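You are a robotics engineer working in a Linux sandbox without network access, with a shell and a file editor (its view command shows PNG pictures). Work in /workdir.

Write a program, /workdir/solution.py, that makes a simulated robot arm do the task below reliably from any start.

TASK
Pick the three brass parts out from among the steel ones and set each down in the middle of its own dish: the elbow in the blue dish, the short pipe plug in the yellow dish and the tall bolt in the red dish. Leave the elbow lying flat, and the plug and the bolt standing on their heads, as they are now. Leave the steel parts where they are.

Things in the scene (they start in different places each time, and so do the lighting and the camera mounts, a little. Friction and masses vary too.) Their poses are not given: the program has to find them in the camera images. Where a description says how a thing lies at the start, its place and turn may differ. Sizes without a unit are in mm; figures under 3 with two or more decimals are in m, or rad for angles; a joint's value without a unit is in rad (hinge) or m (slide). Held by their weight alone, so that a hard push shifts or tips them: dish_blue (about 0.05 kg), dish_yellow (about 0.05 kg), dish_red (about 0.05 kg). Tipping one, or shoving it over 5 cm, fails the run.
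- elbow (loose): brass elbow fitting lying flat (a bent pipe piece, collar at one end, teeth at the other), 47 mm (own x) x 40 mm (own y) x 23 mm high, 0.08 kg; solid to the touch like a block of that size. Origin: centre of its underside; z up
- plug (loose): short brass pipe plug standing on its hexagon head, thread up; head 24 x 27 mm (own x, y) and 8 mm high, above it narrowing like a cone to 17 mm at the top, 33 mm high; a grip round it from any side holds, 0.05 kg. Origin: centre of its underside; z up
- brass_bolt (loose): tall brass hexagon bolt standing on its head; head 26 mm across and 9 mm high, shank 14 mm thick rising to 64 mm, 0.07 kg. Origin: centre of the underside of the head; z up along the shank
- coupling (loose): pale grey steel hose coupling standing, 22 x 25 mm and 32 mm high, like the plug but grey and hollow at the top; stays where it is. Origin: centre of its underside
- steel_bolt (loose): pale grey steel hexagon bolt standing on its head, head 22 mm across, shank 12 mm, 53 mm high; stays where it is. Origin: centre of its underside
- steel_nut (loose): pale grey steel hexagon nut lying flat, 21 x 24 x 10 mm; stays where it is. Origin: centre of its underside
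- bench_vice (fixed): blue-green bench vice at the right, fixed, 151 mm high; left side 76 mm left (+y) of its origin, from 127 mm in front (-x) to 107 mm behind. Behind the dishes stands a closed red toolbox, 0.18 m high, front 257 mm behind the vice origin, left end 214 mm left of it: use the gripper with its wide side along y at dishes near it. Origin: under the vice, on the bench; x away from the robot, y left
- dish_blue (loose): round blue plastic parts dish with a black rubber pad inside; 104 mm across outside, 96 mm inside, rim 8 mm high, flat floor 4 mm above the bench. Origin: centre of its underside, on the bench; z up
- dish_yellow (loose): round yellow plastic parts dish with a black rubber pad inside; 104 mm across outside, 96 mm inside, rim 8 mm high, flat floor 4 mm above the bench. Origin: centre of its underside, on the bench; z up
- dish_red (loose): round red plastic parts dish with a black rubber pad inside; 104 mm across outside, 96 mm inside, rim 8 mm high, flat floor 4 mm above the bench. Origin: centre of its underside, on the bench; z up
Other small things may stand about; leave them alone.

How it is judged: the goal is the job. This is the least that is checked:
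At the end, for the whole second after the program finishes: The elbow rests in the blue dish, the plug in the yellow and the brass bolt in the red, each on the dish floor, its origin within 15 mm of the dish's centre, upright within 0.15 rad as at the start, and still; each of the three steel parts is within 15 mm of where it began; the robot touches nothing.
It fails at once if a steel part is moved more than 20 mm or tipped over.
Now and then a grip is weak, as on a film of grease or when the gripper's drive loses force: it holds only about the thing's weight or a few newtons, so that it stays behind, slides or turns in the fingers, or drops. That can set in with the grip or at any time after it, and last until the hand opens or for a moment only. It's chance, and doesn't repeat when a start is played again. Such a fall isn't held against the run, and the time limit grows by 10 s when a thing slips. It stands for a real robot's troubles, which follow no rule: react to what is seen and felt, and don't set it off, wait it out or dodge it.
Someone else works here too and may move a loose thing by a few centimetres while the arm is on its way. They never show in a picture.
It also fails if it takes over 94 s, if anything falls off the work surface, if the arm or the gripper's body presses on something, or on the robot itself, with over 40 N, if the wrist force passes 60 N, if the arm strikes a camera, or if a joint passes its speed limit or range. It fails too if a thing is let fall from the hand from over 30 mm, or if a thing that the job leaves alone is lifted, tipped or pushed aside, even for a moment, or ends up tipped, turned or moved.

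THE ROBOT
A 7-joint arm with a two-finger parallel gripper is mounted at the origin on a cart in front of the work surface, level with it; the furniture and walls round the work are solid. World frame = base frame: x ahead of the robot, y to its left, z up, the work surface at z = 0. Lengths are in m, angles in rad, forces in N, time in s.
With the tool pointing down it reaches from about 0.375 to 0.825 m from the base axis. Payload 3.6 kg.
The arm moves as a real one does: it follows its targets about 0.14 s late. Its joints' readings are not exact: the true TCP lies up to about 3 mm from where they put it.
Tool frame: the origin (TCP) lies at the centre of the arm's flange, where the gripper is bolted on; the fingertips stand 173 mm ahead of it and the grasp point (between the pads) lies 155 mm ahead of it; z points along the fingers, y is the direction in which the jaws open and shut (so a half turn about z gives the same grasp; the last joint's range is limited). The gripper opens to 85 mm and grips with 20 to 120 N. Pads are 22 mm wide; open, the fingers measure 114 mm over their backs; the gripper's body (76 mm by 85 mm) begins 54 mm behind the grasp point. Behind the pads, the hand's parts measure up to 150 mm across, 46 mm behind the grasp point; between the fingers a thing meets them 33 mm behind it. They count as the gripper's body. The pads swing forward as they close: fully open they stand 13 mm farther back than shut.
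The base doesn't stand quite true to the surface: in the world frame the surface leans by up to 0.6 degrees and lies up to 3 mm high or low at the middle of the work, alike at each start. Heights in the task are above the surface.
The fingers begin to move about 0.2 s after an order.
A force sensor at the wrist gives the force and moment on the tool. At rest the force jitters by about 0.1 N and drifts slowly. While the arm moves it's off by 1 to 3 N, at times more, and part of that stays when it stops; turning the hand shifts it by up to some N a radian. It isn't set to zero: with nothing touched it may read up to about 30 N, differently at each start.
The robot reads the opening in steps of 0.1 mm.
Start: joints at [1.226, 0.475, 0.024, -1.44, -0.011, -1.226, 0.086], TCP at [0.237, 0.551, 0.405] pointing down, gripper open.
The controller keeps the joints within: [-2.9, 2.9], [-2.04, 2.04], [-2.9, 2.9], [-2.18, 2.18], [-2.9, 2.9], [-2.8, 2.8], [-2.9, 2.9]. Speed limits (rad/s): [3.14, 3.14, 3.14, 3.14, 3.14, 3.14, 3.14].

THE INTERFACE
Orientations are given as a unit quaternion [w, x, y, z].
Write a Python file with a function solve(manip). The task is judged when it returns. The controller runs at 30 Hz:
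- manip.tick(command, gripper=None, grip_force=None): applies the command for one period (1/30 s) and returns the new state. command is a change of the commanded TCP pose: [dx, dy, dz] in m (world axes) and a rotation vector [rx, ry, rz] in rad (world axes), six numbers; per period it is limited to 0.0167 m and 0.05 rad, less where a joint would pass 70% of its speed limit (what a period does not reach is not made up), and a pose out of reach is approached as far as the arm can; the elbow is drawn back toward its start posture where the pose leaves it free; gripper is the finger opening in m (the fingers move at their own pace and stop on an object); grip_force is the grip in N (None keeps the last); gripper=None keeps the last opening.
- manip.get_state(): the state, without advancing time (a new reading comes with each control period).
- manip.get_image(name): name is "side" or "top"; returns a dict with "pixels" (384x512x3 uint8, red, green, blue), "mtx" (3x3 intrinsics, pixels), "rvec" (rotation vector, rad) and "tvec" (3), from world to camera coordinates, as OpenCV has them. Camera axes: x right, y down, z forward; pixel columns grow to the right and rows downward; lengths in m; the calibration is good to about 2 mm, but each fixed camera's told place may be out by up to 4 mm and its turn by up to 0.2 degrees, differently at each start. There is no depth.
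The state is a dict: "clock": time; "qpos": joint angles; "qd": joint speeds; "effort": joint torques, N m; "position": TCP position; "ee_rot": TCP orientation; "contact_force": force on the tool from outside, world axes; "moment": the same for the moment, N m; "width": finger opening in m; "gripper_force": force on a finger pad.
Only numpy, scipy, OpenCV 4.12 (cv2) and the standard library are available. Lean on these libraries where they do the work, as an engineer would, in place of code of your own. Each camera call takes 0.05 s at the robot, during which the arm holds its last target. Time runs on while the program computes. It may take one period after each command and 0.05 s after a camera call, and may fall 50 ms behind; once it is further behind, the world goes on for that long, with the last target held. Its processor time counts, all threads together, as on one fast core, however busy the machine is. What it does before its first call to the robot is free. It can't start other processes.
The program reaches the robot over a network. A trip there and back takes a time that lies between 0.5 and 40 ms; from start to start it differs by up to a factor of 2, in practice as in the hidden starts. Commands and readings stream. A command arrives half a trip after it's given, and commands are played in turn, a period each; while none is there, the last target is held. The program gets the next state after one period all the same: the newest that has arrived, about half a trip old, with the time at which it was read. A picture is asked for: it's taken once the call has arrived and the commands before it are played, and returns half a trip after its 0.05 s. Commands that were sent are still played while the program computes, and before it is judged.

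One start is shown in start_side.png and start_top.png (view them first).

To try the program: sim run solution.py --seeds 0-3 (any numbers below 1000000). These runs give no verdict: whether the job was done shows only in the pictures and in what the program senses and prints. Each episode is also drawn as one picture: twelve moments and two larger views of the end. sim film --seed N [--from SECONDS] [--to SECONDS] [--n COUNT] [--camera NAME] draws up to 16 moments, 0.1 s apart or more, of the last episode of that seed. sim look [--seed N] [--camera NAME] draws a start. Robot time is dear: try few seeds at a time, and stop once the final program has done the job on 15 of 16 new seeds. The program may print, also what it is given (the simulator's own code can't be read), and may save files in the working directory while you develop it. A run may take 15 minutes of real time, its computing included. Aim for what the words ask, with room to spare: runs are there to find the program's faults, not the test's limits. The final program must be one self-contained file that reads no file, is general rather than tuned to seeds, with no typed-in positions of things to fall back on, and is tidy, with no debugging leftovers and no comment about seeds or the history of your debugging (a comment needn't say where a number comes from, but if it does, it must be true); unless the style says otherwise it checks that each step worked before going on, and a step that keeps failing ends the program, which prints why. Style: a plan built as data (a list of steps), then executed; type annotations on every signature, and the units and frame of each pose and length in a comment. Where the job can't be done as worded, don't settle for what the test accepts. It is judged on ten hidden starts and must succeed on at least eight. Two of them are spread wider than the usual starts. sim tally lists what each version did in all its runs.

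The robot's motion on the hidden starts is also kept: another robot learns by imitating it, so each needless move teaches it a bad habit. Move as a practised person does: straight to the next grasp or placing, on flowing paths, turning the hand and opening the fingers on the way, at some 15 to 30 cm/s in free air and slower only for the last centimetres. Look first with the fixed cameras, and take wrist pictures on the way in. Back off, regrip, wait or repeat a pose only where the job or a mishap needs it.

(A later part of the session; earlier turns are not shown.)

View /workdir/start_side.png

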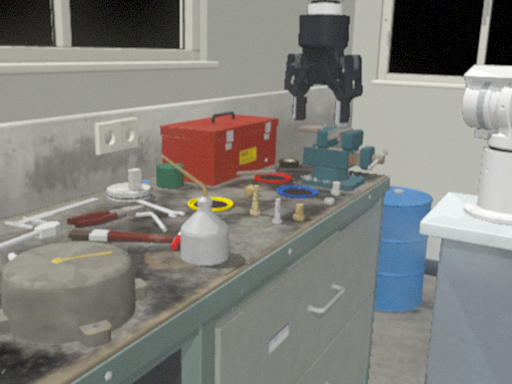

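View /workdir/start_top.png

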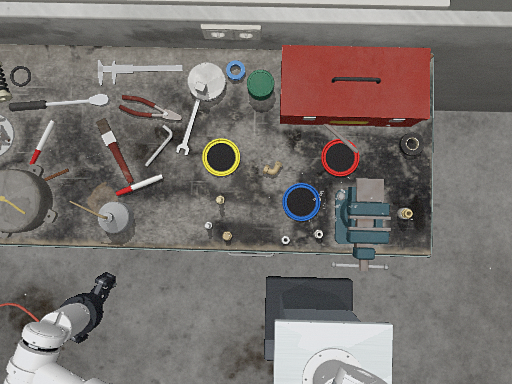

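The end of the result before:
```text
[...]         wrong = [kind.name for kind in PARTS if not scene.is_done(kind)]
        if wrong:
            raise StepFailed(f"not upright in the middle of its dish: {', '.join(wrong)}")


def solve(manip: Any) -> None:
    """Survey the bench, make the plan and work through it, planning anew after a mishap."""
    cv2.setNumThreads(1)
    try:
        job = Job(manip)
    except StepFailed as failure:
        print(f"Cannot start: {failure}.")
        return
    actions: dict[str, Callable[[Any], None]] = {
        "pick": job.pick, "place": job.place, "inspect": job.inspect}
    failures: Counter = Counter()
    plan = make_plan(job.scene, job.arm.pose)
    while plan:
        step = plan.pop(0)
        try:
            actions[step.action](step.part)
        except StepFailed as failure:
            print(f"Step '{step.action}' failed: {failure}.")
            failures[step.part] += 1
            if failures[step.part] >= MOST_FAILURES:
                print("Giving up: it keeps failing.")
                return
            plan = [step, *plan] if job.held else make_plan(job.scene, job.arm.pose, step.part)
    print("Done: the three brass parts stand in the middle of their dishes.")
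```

```bash
cd /workdir && md5sum solution.py && sim run solution.py --seeds 1000-1003
```

```text
3e50f32ce4c6dbe99eb1cccebe750a19  solution.py
seed 1000: ran (16.79 s, 0.11 s of it while the program computed)
  peaks (forces smoothed over 0.04 s; joint_speed as a share of its limit): {'wrist_N': 12.18, 'joint_speed': 0.4}; upsets: ['elbow was moved 30 mm at 1.0 s']
  printed:
    Done: the three brass parts stand in the middle of their dishes.
seed 1001: ran (18.65 s, 0.06 s of it while the program computed)
  peaks (forces smoothed over 0.04 s; joint_speed as a share of its limit): {'wrist_N': 22.2, 'joint_speed': 0.31}; upsets: ['elbow was moved 31 mm at 1.1 s']
  printed:
    Done: the three brass parts stand in the middle of their dishes.
seed 1002: ran (18.42 s, 0.17 s of it while the program computed)
  peaks (forces smoothed over 0.04 s; joint_speed as a share of its limit): {'wrist_N': 13.04, 'joint_speed': 0.42}
  printed:
    Done: the three brass parts stand in the middle of their dishes.
seed 1003: ran (17.93 s, 0.17 s of it while the program computed)
  peaks (forces smoothed over 0.04 s; joint_speed as a share of its limit): {'wrist_N': 9.93, 'joint_speed': 0.32}; upsets: ['elbow was moved 34 mm at 1.2 s']
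  printed:
    Done: the three brass parts stand in the middle of their dishes.
seed 1000 drawn, picture: /workdir/pics/film_36_1000.png
seed 1001 drawn, picture: /workdir/pics/film_36_1001.png
seed 1002 drawn, picture: /workdir/pics/film_36_1002.png
seed 1003 drawn, picture: /workdir/pics/film_36_1003.png
4 run
```

View /workdir/pics/film_36_1000.png

```bash
cd /workdir && cat > ends.py <<'E'
import sys,cv2,glob,numpy as np
rows=[]
for s in sys.argv[1:]:
    f=sorted(glob.glob(f'pics/film_*_{s}.png'),key=lambda p:int(p.split('_')[1]))[-1]
    im=cv2.imread(f)[-450:].copy()
    cv2.putText(im,s,(500,40),0,1,(0,255,255),2)
    rows.append(im)
cv2.imwrite('v.png',np.vstack(rows))
E
python3 ends.py 1000 1001 1002 1003
```

View /workdir/v.png

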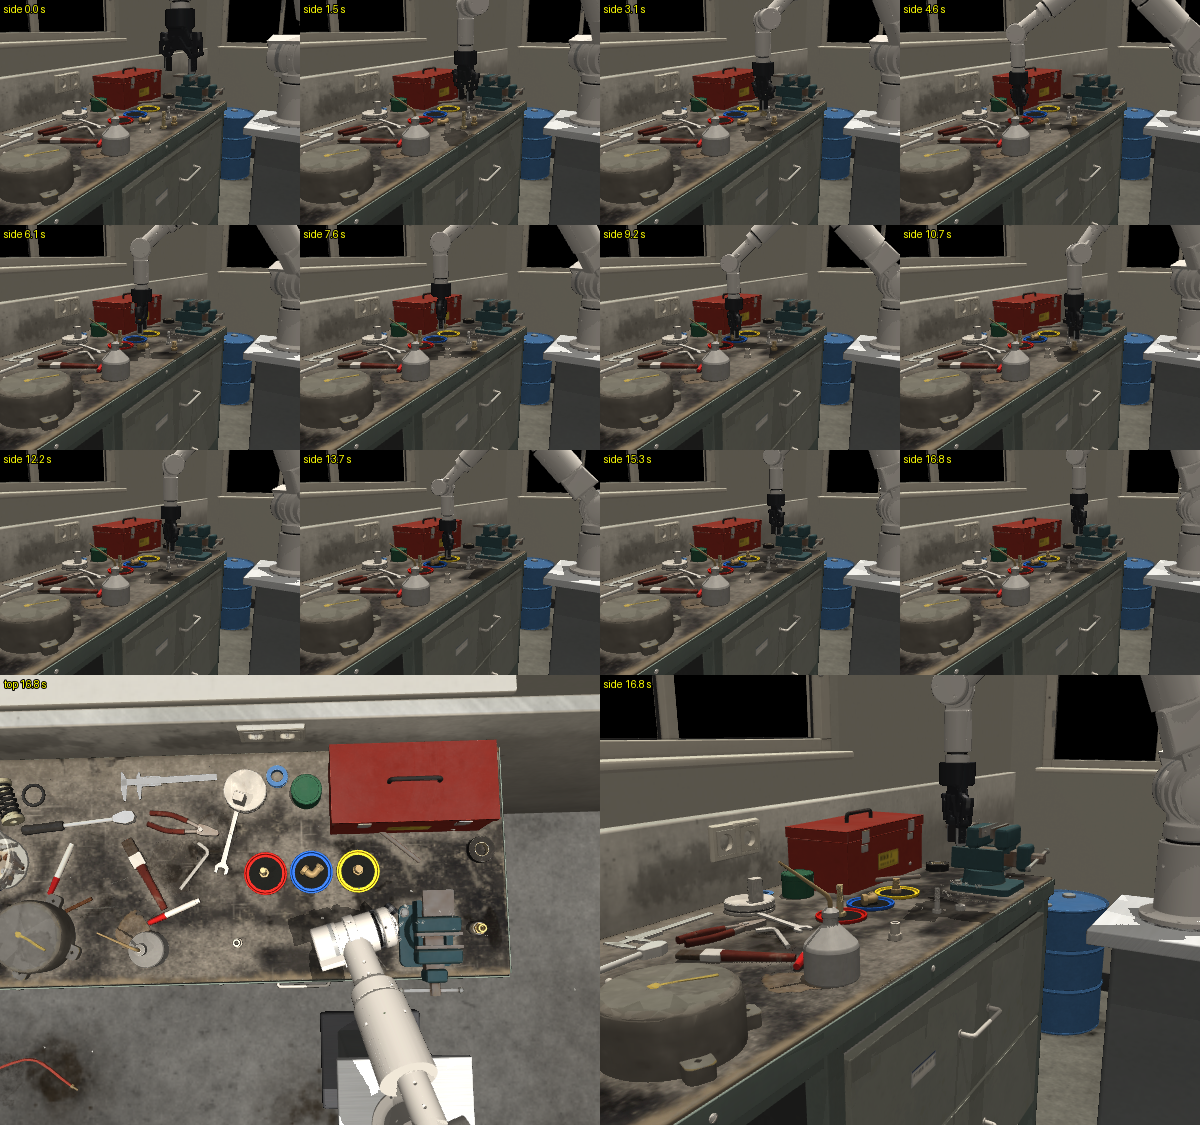

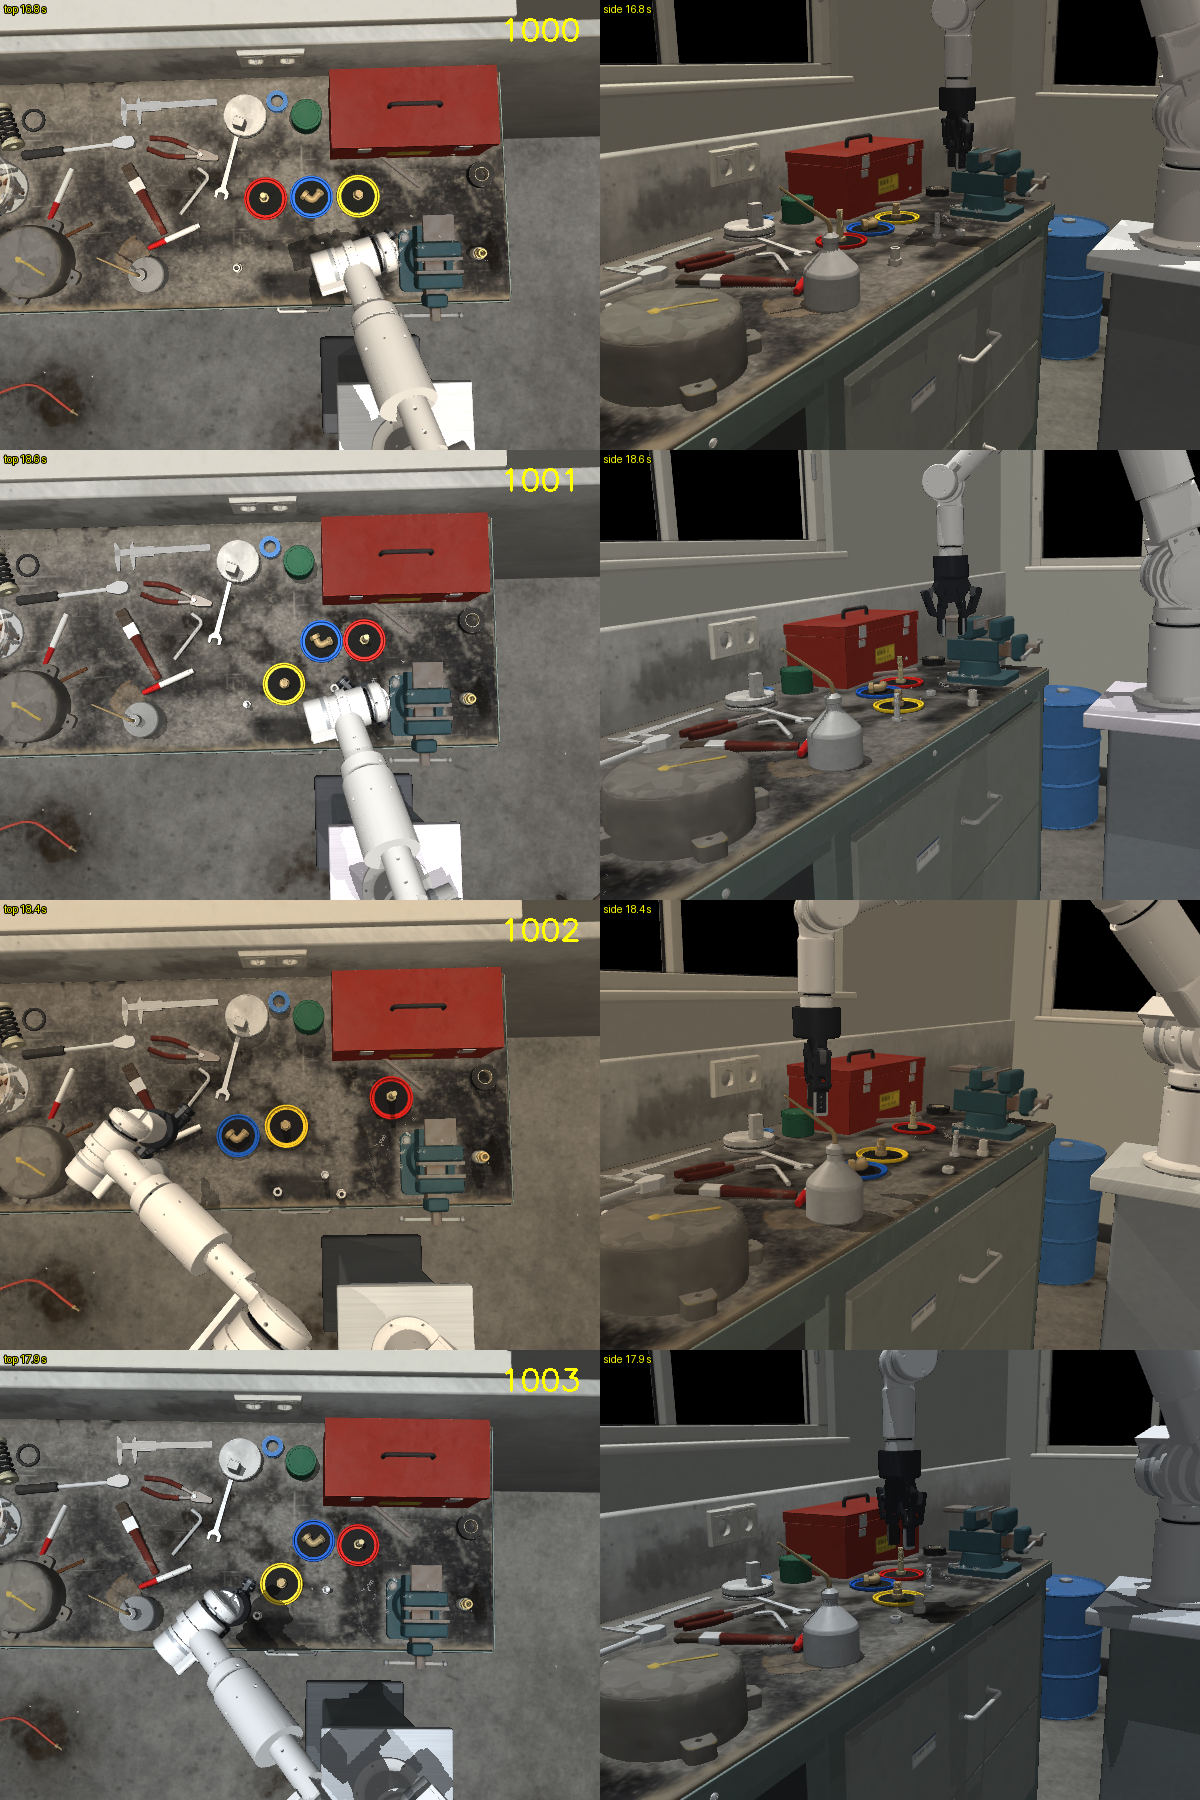

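```bash
cd /workdir && md5sum solution.py && ls pics | grep _10[0-9][0-9].png; sim run solution.py --seeds 1004-1007 && python3 ends.py 1004 1005 1006 1007
```

View /workdir/v.png

```text
3e50f32ce4c6dbe99eb1cccebe750a19  solution.py
film_36_1000.png
film_36_1001.png
film_36_1002.png
film_36_1003.png
seed 1004: ran (17.03 s, 0.12 s of it while the program computed)
  peaks (forces smoothed over 0.04 s; joint_speed as a share of its limit): {'wrist_N': 21.35, 'joint_speed': 0.4}; upsets: ['elbow was moved 32 mm at 1.3 s']
  printed:
    Done: the three brass parts stand in the middle of their dishes.
seed 1005: ran (17.14 s, 0.12 s of it while the program computed)
  peaks (forces smoothed over 0.04 s; joint_speed as a share of its limit): {'wrist_N': 20.3, 'joint_speed': 0.36}
  printed:
    Done: the three brass parts stand in the middle of their dishes.
seed 1006: ran (17.4 s, 0.12 s of it while the program computed)
  peaks (forces smoothed over 0.04 s; joint_speed as a share of its limit): {'wrist_N': 13.84, 'joint_speed': 0.44}; upsets: ['elbow was moved 27 mm at 1.2 s']
  printed:
    Done: the three brass parts stand in the middle of their dishes.
seed 1007: ran (17.47 s, 0.07 s of it while the program computed)
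  peaks (forces smoothed over 0.04 s; joint_speed as a share of its limit): {'wrist_N': 22.74, 'joint_speed': 0.4}; upsets: ['elbow was moved 19 mm at 0.8 s']
  printed:
    Done: the three brass parts stand in the middle of their dishes.
seed 1004 drawn, picture: /workdir/pics/film_40_1004.png
seed 1005 drawn, picture: /workdir/pics/film_40_1005.png
seed 1006 drawn, picture: /workdir/pics/film_40_1006.png
seed 1007 drawn, picture: /workdir/pics/film_40_1007.png
4 run
```

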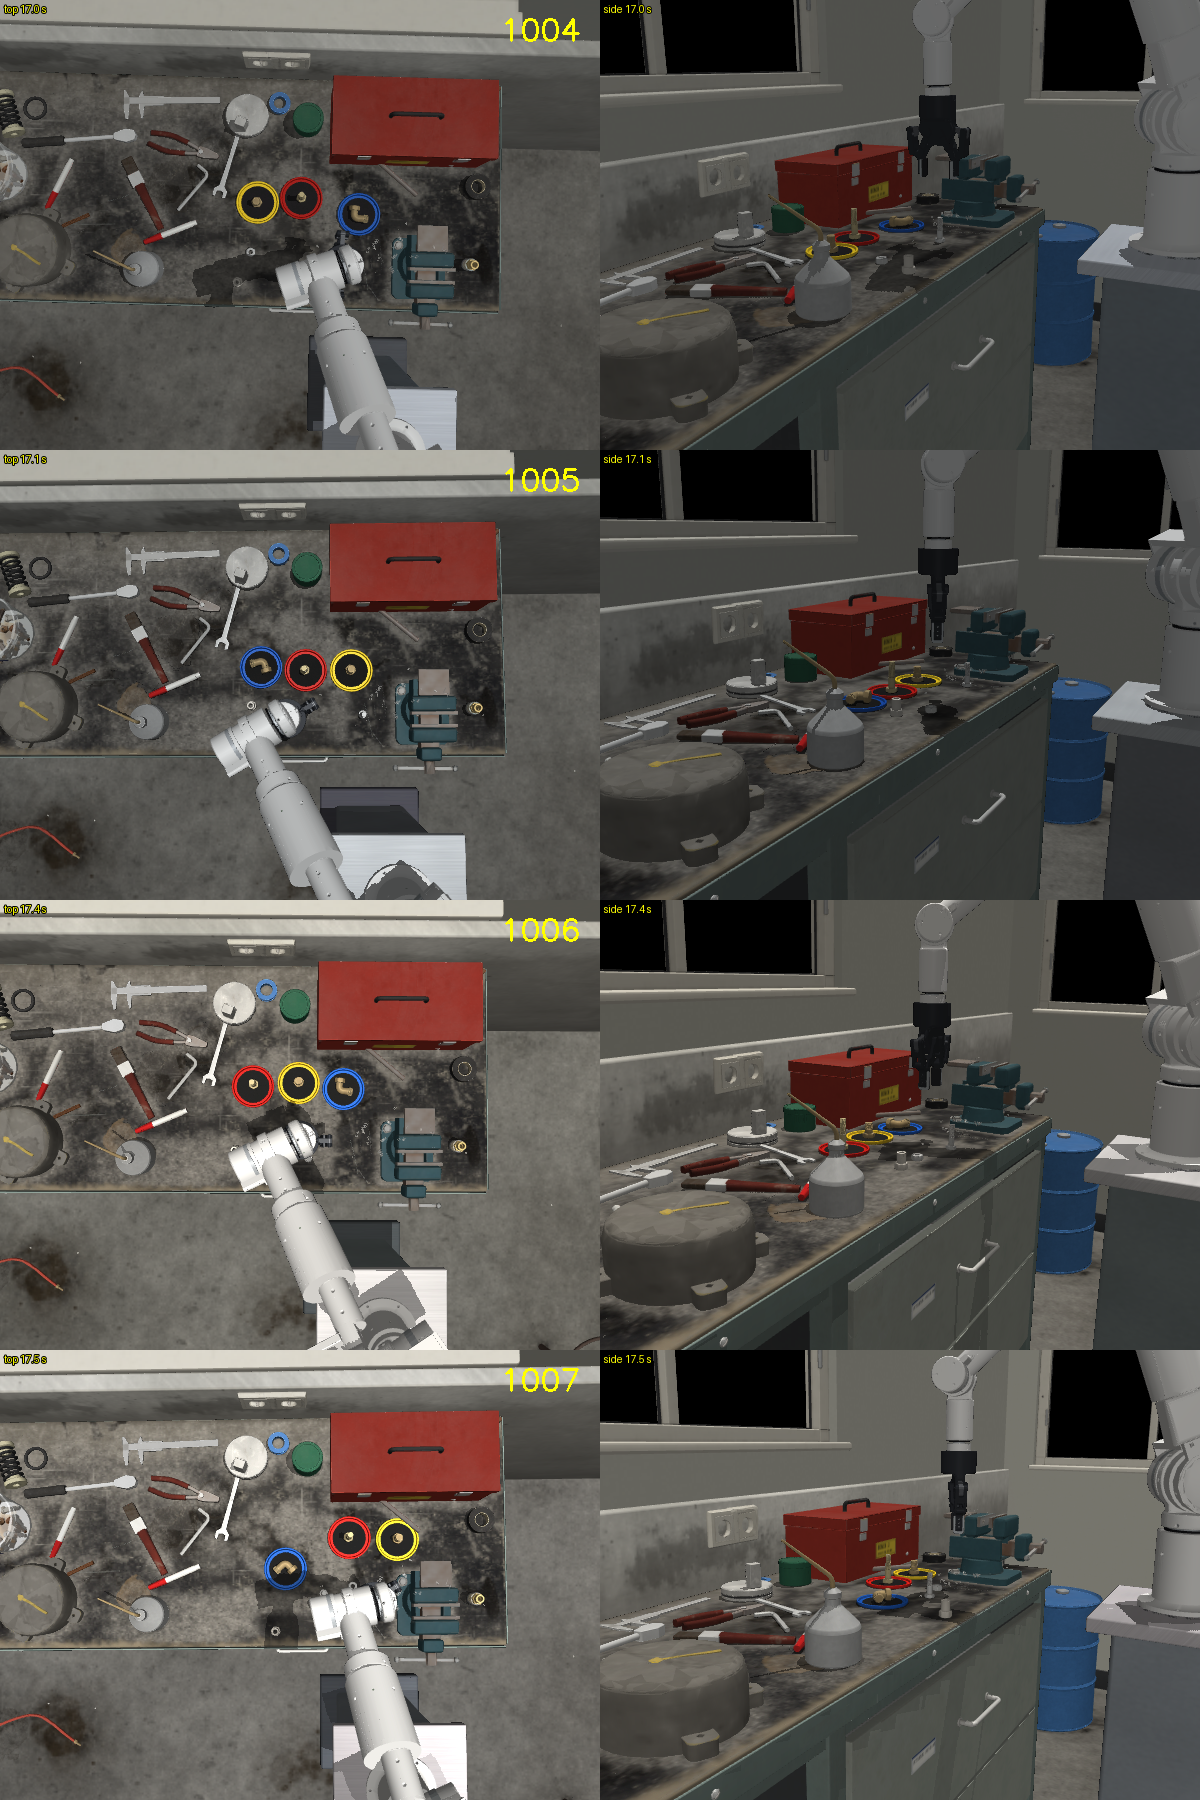

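```bash
cd /workdir && sim run solution.py --seeds 1008-1011 && python3 ends.py 1008 1009 1010 1011
```

View /workdir/v.png

```text
seed 1008: ran (16.55 s, 0.07 s of it while the program computed)
  peaks (forces smoothed over 0.04 s; joint_speed as a share of its limit): {'wrist_N': 23.94, 'joint_speed': 0.25}; upsets: ['elbow was moved 19 mm at 1.1 s']
  printed:
    Done: the three brass parts stand in the middle of their dishes.
seed 1009: ran (17.02 s, 0.12 s of it while the program computed)
  peaks (forces smoothed over 0.04 s; joint_speed as a share of its limit): {'wrist_N': 7.87, 'joint_speed': 0.31}; upsets: ['elbow was moved 32 mm at 1.3 s']
  printed:
    Done: the three brass parts stand in the middle of their dishes.
seed 1010: ran (15.97 s, 0.12 s of it while the program computed)
  peaks (forces smoothed over 0.04 s; joint_speed as a share of its limit): {'wrist_N': 7.97, 'joint_speed': 0.3}
  printed:
    Done: the three brass parts stand in the middle of their dishes.
seed 1011: ran (19.63 s, 0.06 s of it while the program computed)
  peaks (forces smoothed over 0.04 s; joint_speed as a share of its limit): {'wrist_N': 19.71, 'joint_speed': 0.35}; upsets: ['elbow was moved 32 mm at 0.7 s']
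  printed:
    Step 'place' failed: the brass bolt slipped out of the fingers.
    Done: the three brass parts stand in the middle of their dishes.
seed 1008 drawn, picture: /workdir/pics/film_44_1008.png
seed 1009 drawn, picture: /workdir/pics/film_44_1009.png
seed 1010 drawn, picture: /workdir/pics/film_44_1010.png
seed 1011 drawn, picture: /workdir/pics/film_44_1011.png
4 run
```

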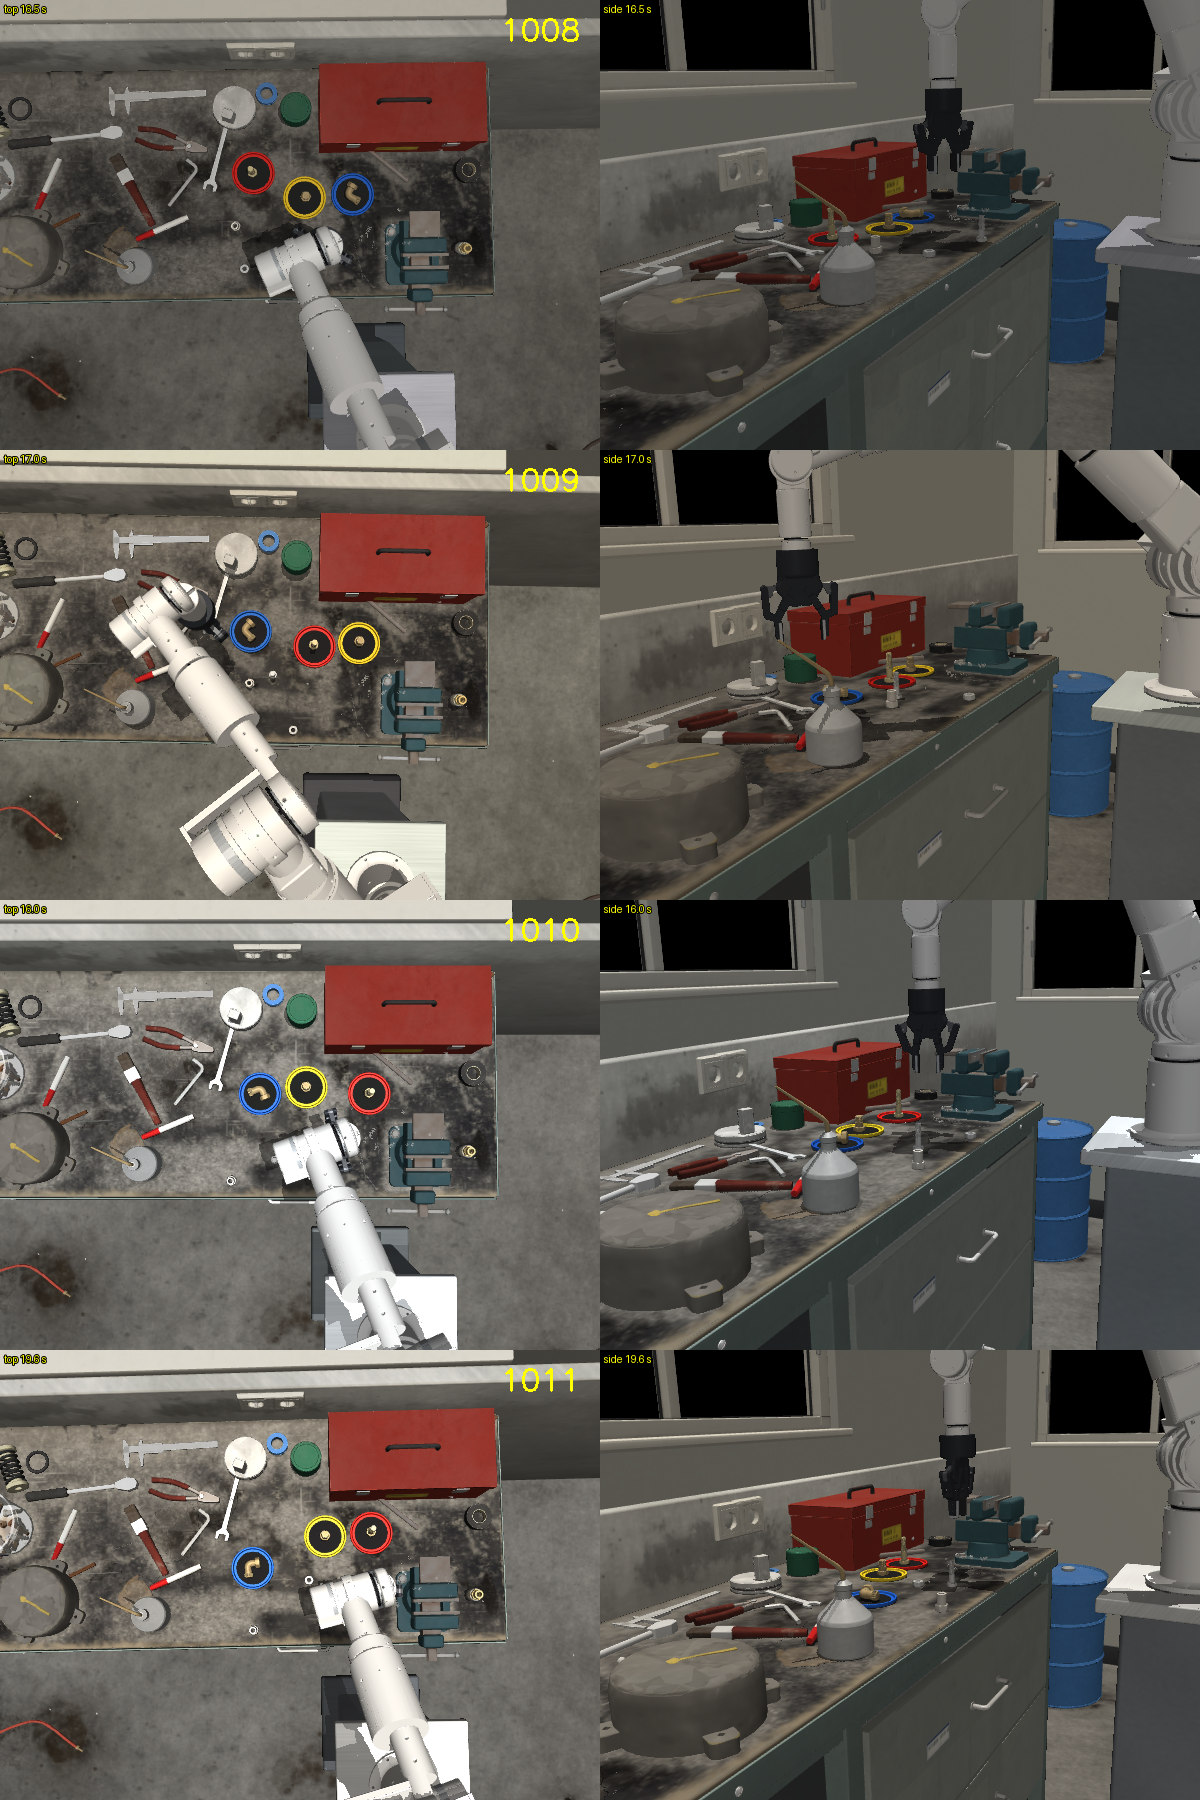

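View /workdir/pics/film_44_1011.png

```bash
cd /workdir && sim run solution.py --seeds 1012-1015 && python3 ends.py 1012 1013 1014 1015; sim tally | tail -30
```

View /workdir/v.png

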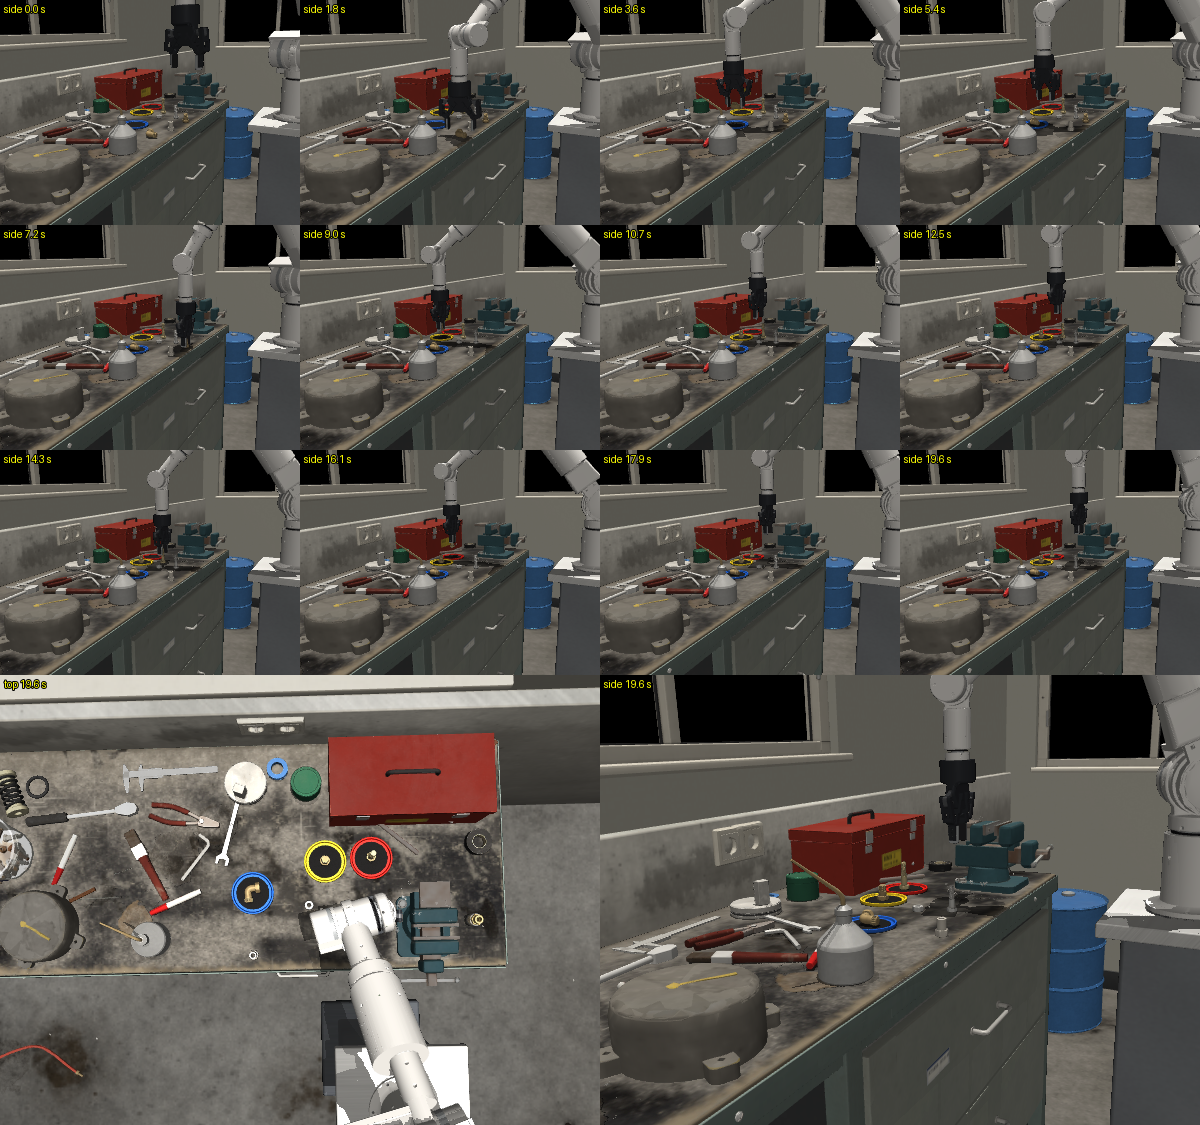

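```text
seed 1012: ran (20.2 s, 0.12 s of it while the program computed)
  peaks (forces smoothed over 0.04 s; joint_speed as a share of its limit): {'wrist_N': 11.85, 'joint_speed': 0.23}
  printed:
    Step 'place' failed: the brass bolt slipped out of the fingers.
    Done: the three brass parts stand in the middle of their dishes.
seed 1013: ran (17.92 s, 0.12 s of it while the program computed)
  peaks (forces smoothed over 0.04 s; joint_speed as a share of its limit): {'wrist_N': 10.66, 'joint_speed': 0.25}; upsets: ['elbow was moved 30 mm at 3.1 s']
  printed:
    Done: the three brass parts stand in the middle of their dishes.
seed 1014: ran (17.27 s, 0.07 s of it while the program computed)
  peaks (forces smoothed over 0.04 s; joint_speed as a share of its limit): {'wrist_N': 11.53, 'joint_speed': 0.24}
  printed:
    Done: the three brass parts stand in the middle of their dishes.
seed 1015: ran (19.27 s, 0.07 s of it while the program computed)
  peaks (forces smoothed over 0.04 s; joint_speed as a share of its limit): {'wrist_N': 23.18, 'joint_speed': 0.23}; upsets: ['elbow was moved 29 mm at 1.1 s']
  printed:
    Done: the three brass parts stand in the middle of their dishes.
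seed 1012 drawn, picture: /workdir/pics/film_48_1012.png
seed 1013 drawn, picture: /workdir/pics/film_48_1013.png
seed 1014 drawn, picture: /workdir/pics/film_48_1014.png
seed 1015 drawn, picture: /workdir/pics/film_48_1015.png
4 run
versions 1-7: 15 runs
version 8, dev.py: 1 runs, on seeds 10; peak wrist force 9 N, highest fall 0 mm, largest shift of a thing to be left alone 0 mm
version 9, dev.py: 1 runs, on seeds 11; peak wrist force 18 N, highest fall 0 mm, largest shift of a thing to be left alone 0 mm
version 10, dev.py: 1 runs, on seeds 12; peak wrist force 50 N, highest fall 0 mm, largest shift of a thing to be left alone 0 mm
version 11, dev.py: 1 runs, on seeds 13; peak wrist force 21 N, highest fall 0 mm, largest shift of a thing to be left alone 0 mm
version 12, dev.py: 3 runs, on seeds 38,45,60; peak wrist force 26 N, highest fall 0 mm, largest shift of a thing to be left alone 0 mm
version 13, dev.py: 5 runs, on seeds 13-16,60; peak wrist force 21 N, highest fall 0 mm, largest shift of a thing to be left alone 0 mm
version 14, dev.py: 1 runs, on seeds 19; peak wrist force 15 N, highest fall 1 mm, largest shift of a thing to be left alone 0 mm
version 15, dev.py: 1 runs, on seeds 7; peak wrist force 0 N, highest fall 0 mm, largest shift of a thing to be left alone 0 mm
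version 16, dev.py: 1 runs, on seeds 18; peak wrist force 26 N, highest fall 0 mm, largest shift of a thing to be left alone 0 mm
version 17, dev.py: 1 runs, on seeds 4; peak wrist force 12 N, highest fall 0 mm, largest shift of a thing to be left alone 0 mm
version 18, dev.py: 1 runs, on seeds 4; peak wrist force 12 N, highest fall 0 mm, largest shift of a thing to be left alone 0 mm
version 19, solution.py as it stands: 16 runs, on seeds 1000-1015; peak wrist force 24 N, highest fall 2 mm, largest shift of a thing to be left alone 0 mm
```

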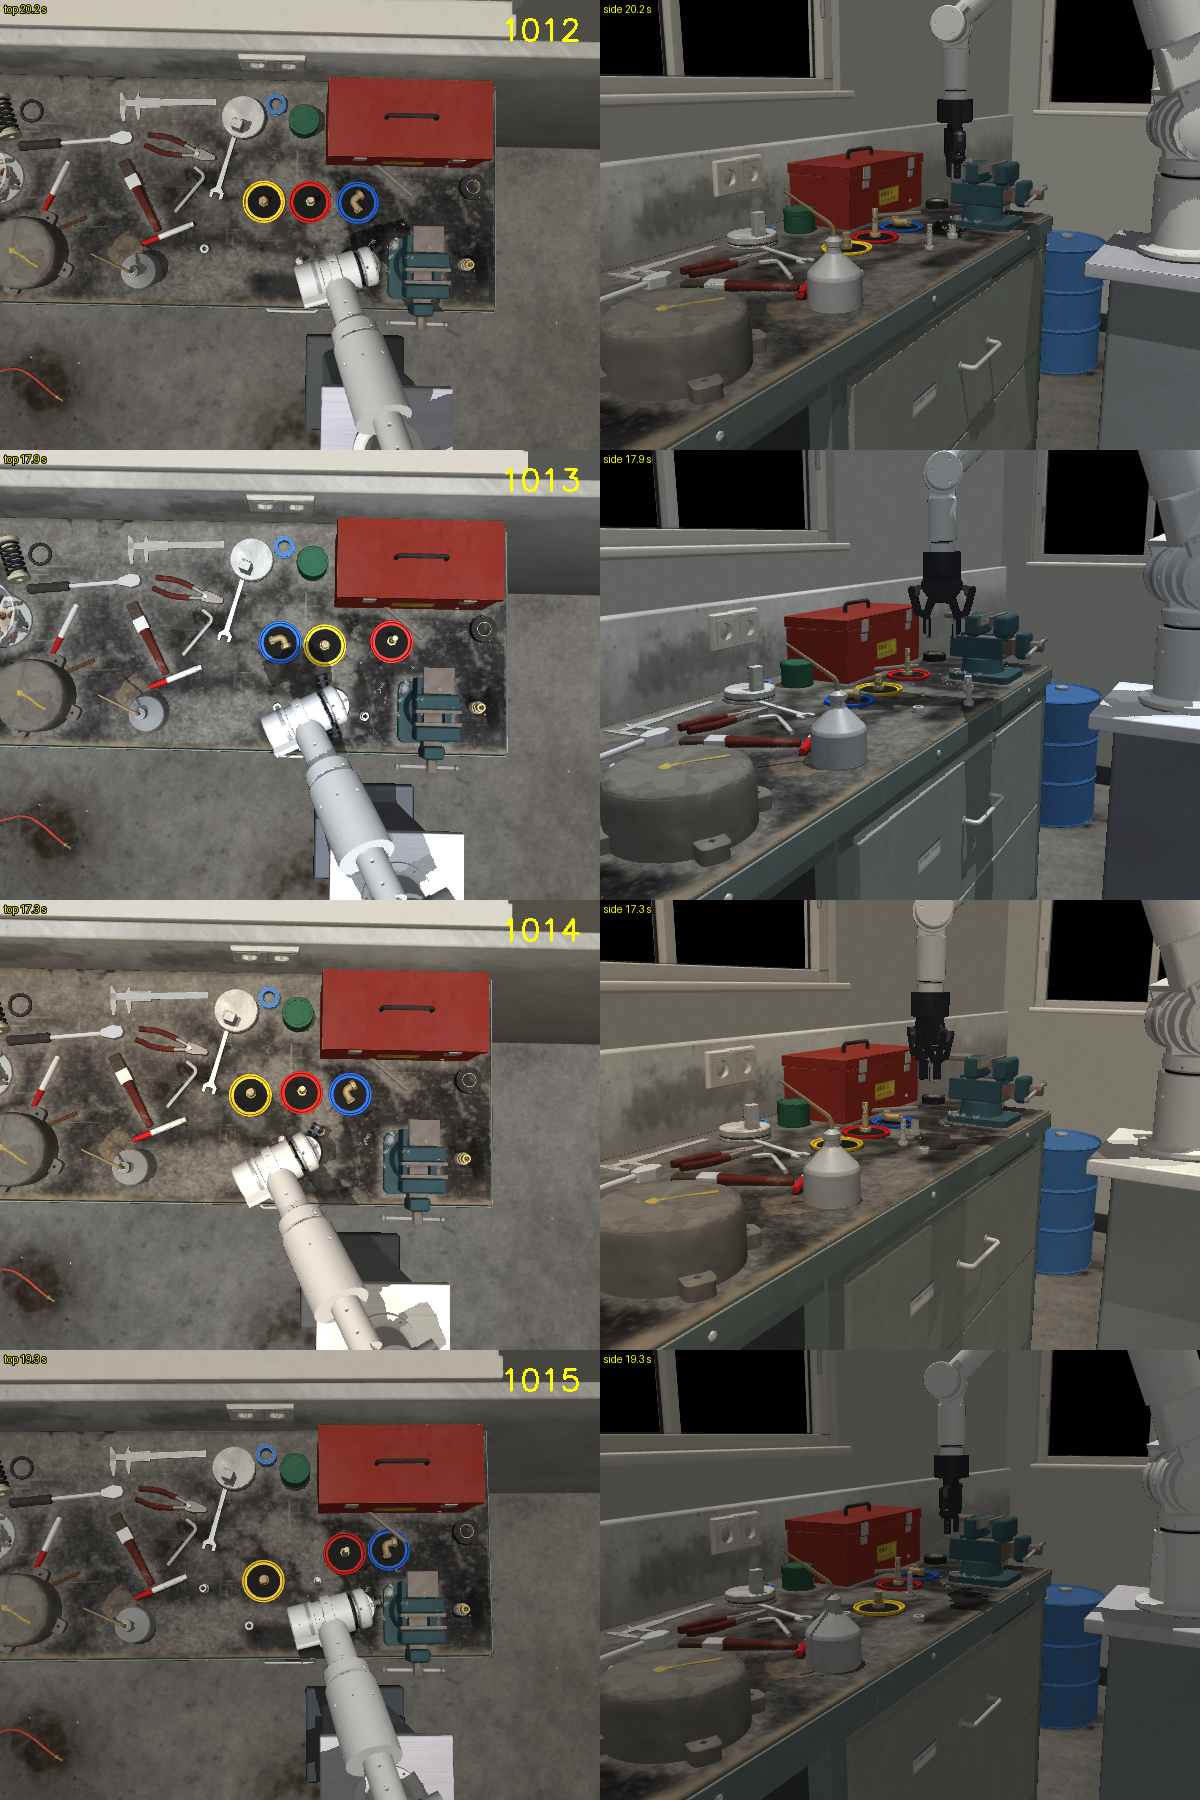

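```bash
cd /workdir && sim film --seed 1011 --from 11.2 --to 14.2 --n 12 --camera side; sim film --seed 1012 --n 16 --camera side;  sim film --seed 1015 --from 0 --to 19.2 --n 2 --camera top; ls -t pics | head -4
```

```text
picture: /workdir/pics/part_0_1011.png
picture: /workdir/pics/part_1_1012.png
picture: /workdir/pics/part_2_1015.png
part_2_1015.png
part_1_1012.png
part_0_1011.png
film_48_1015.png
```

View /workdir/pics/part_0_1011.png

View /workdir/pics/part_1_1012.png

View /workdir/pics/part_2_1015.png

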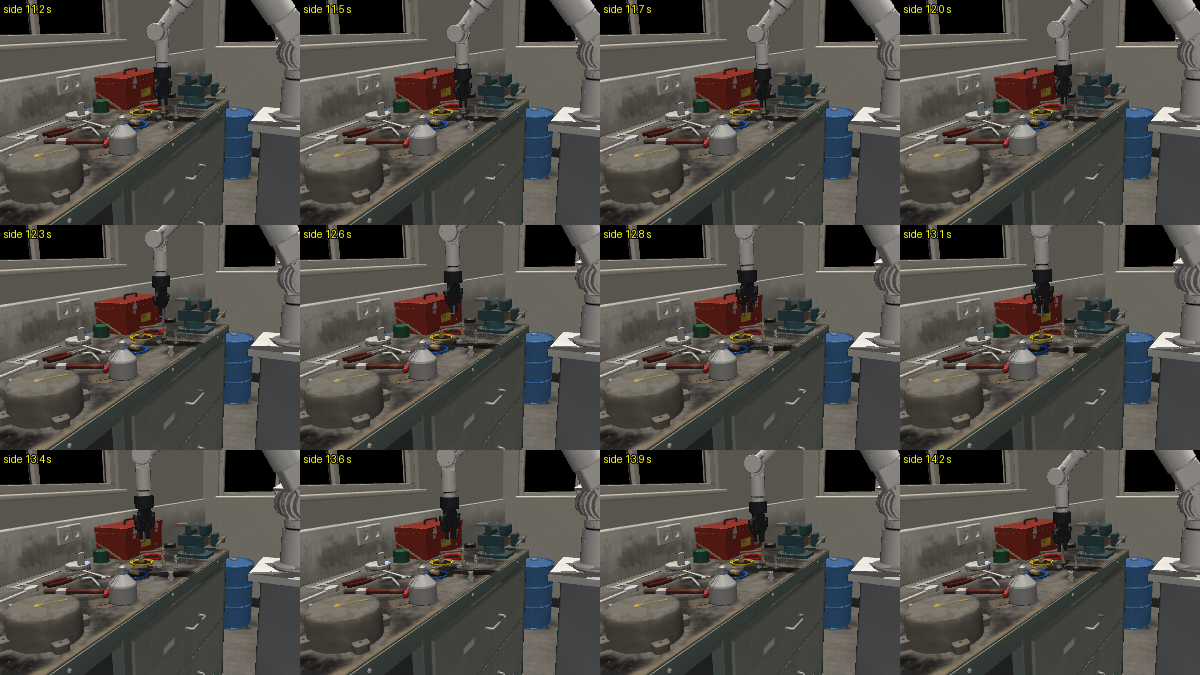

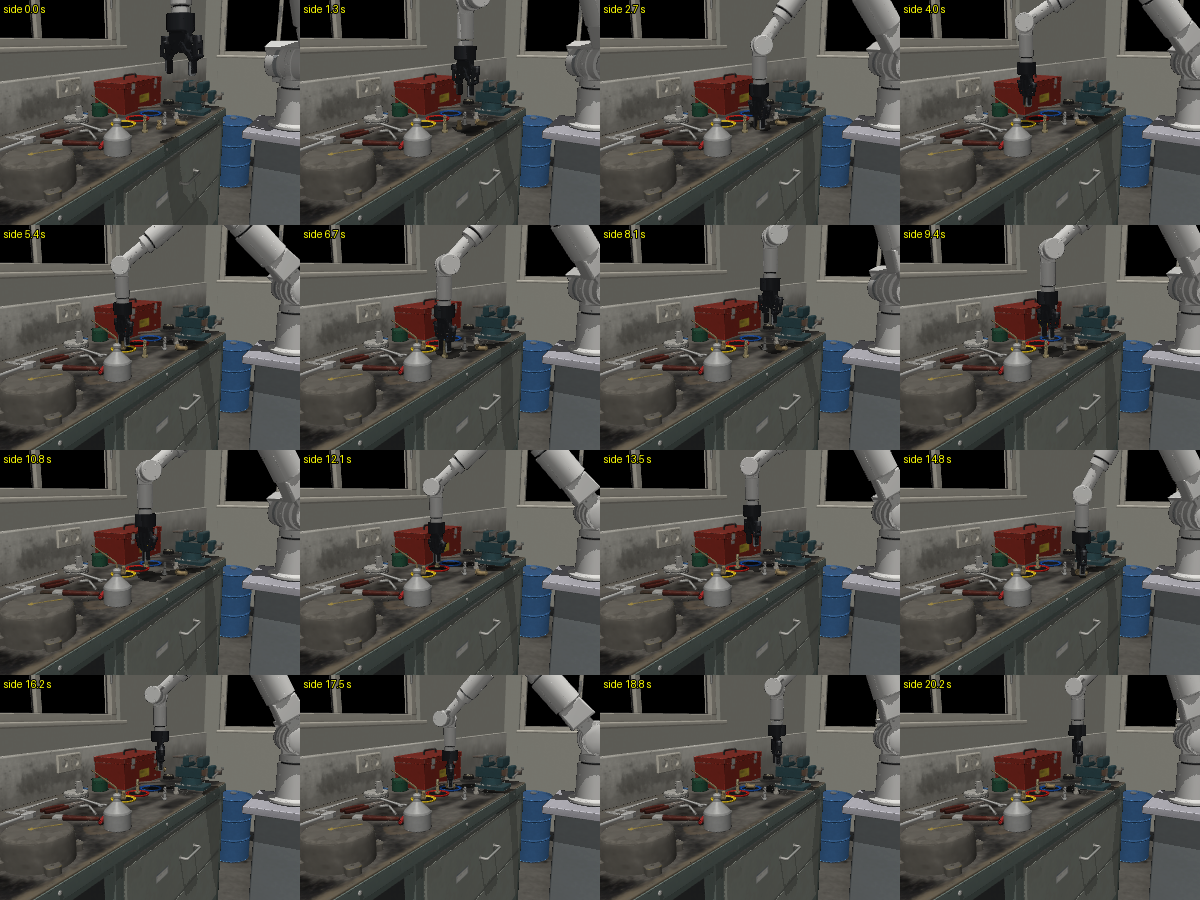

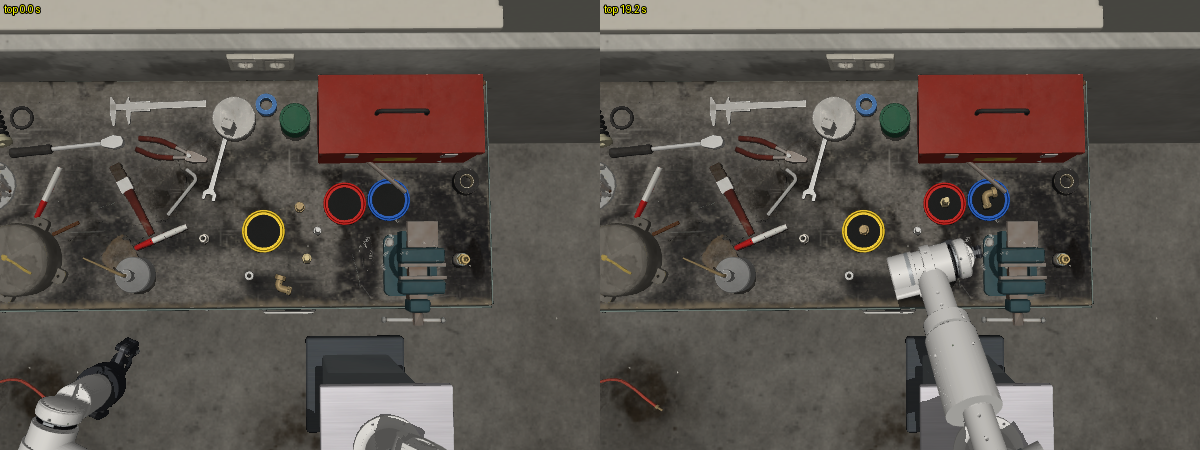

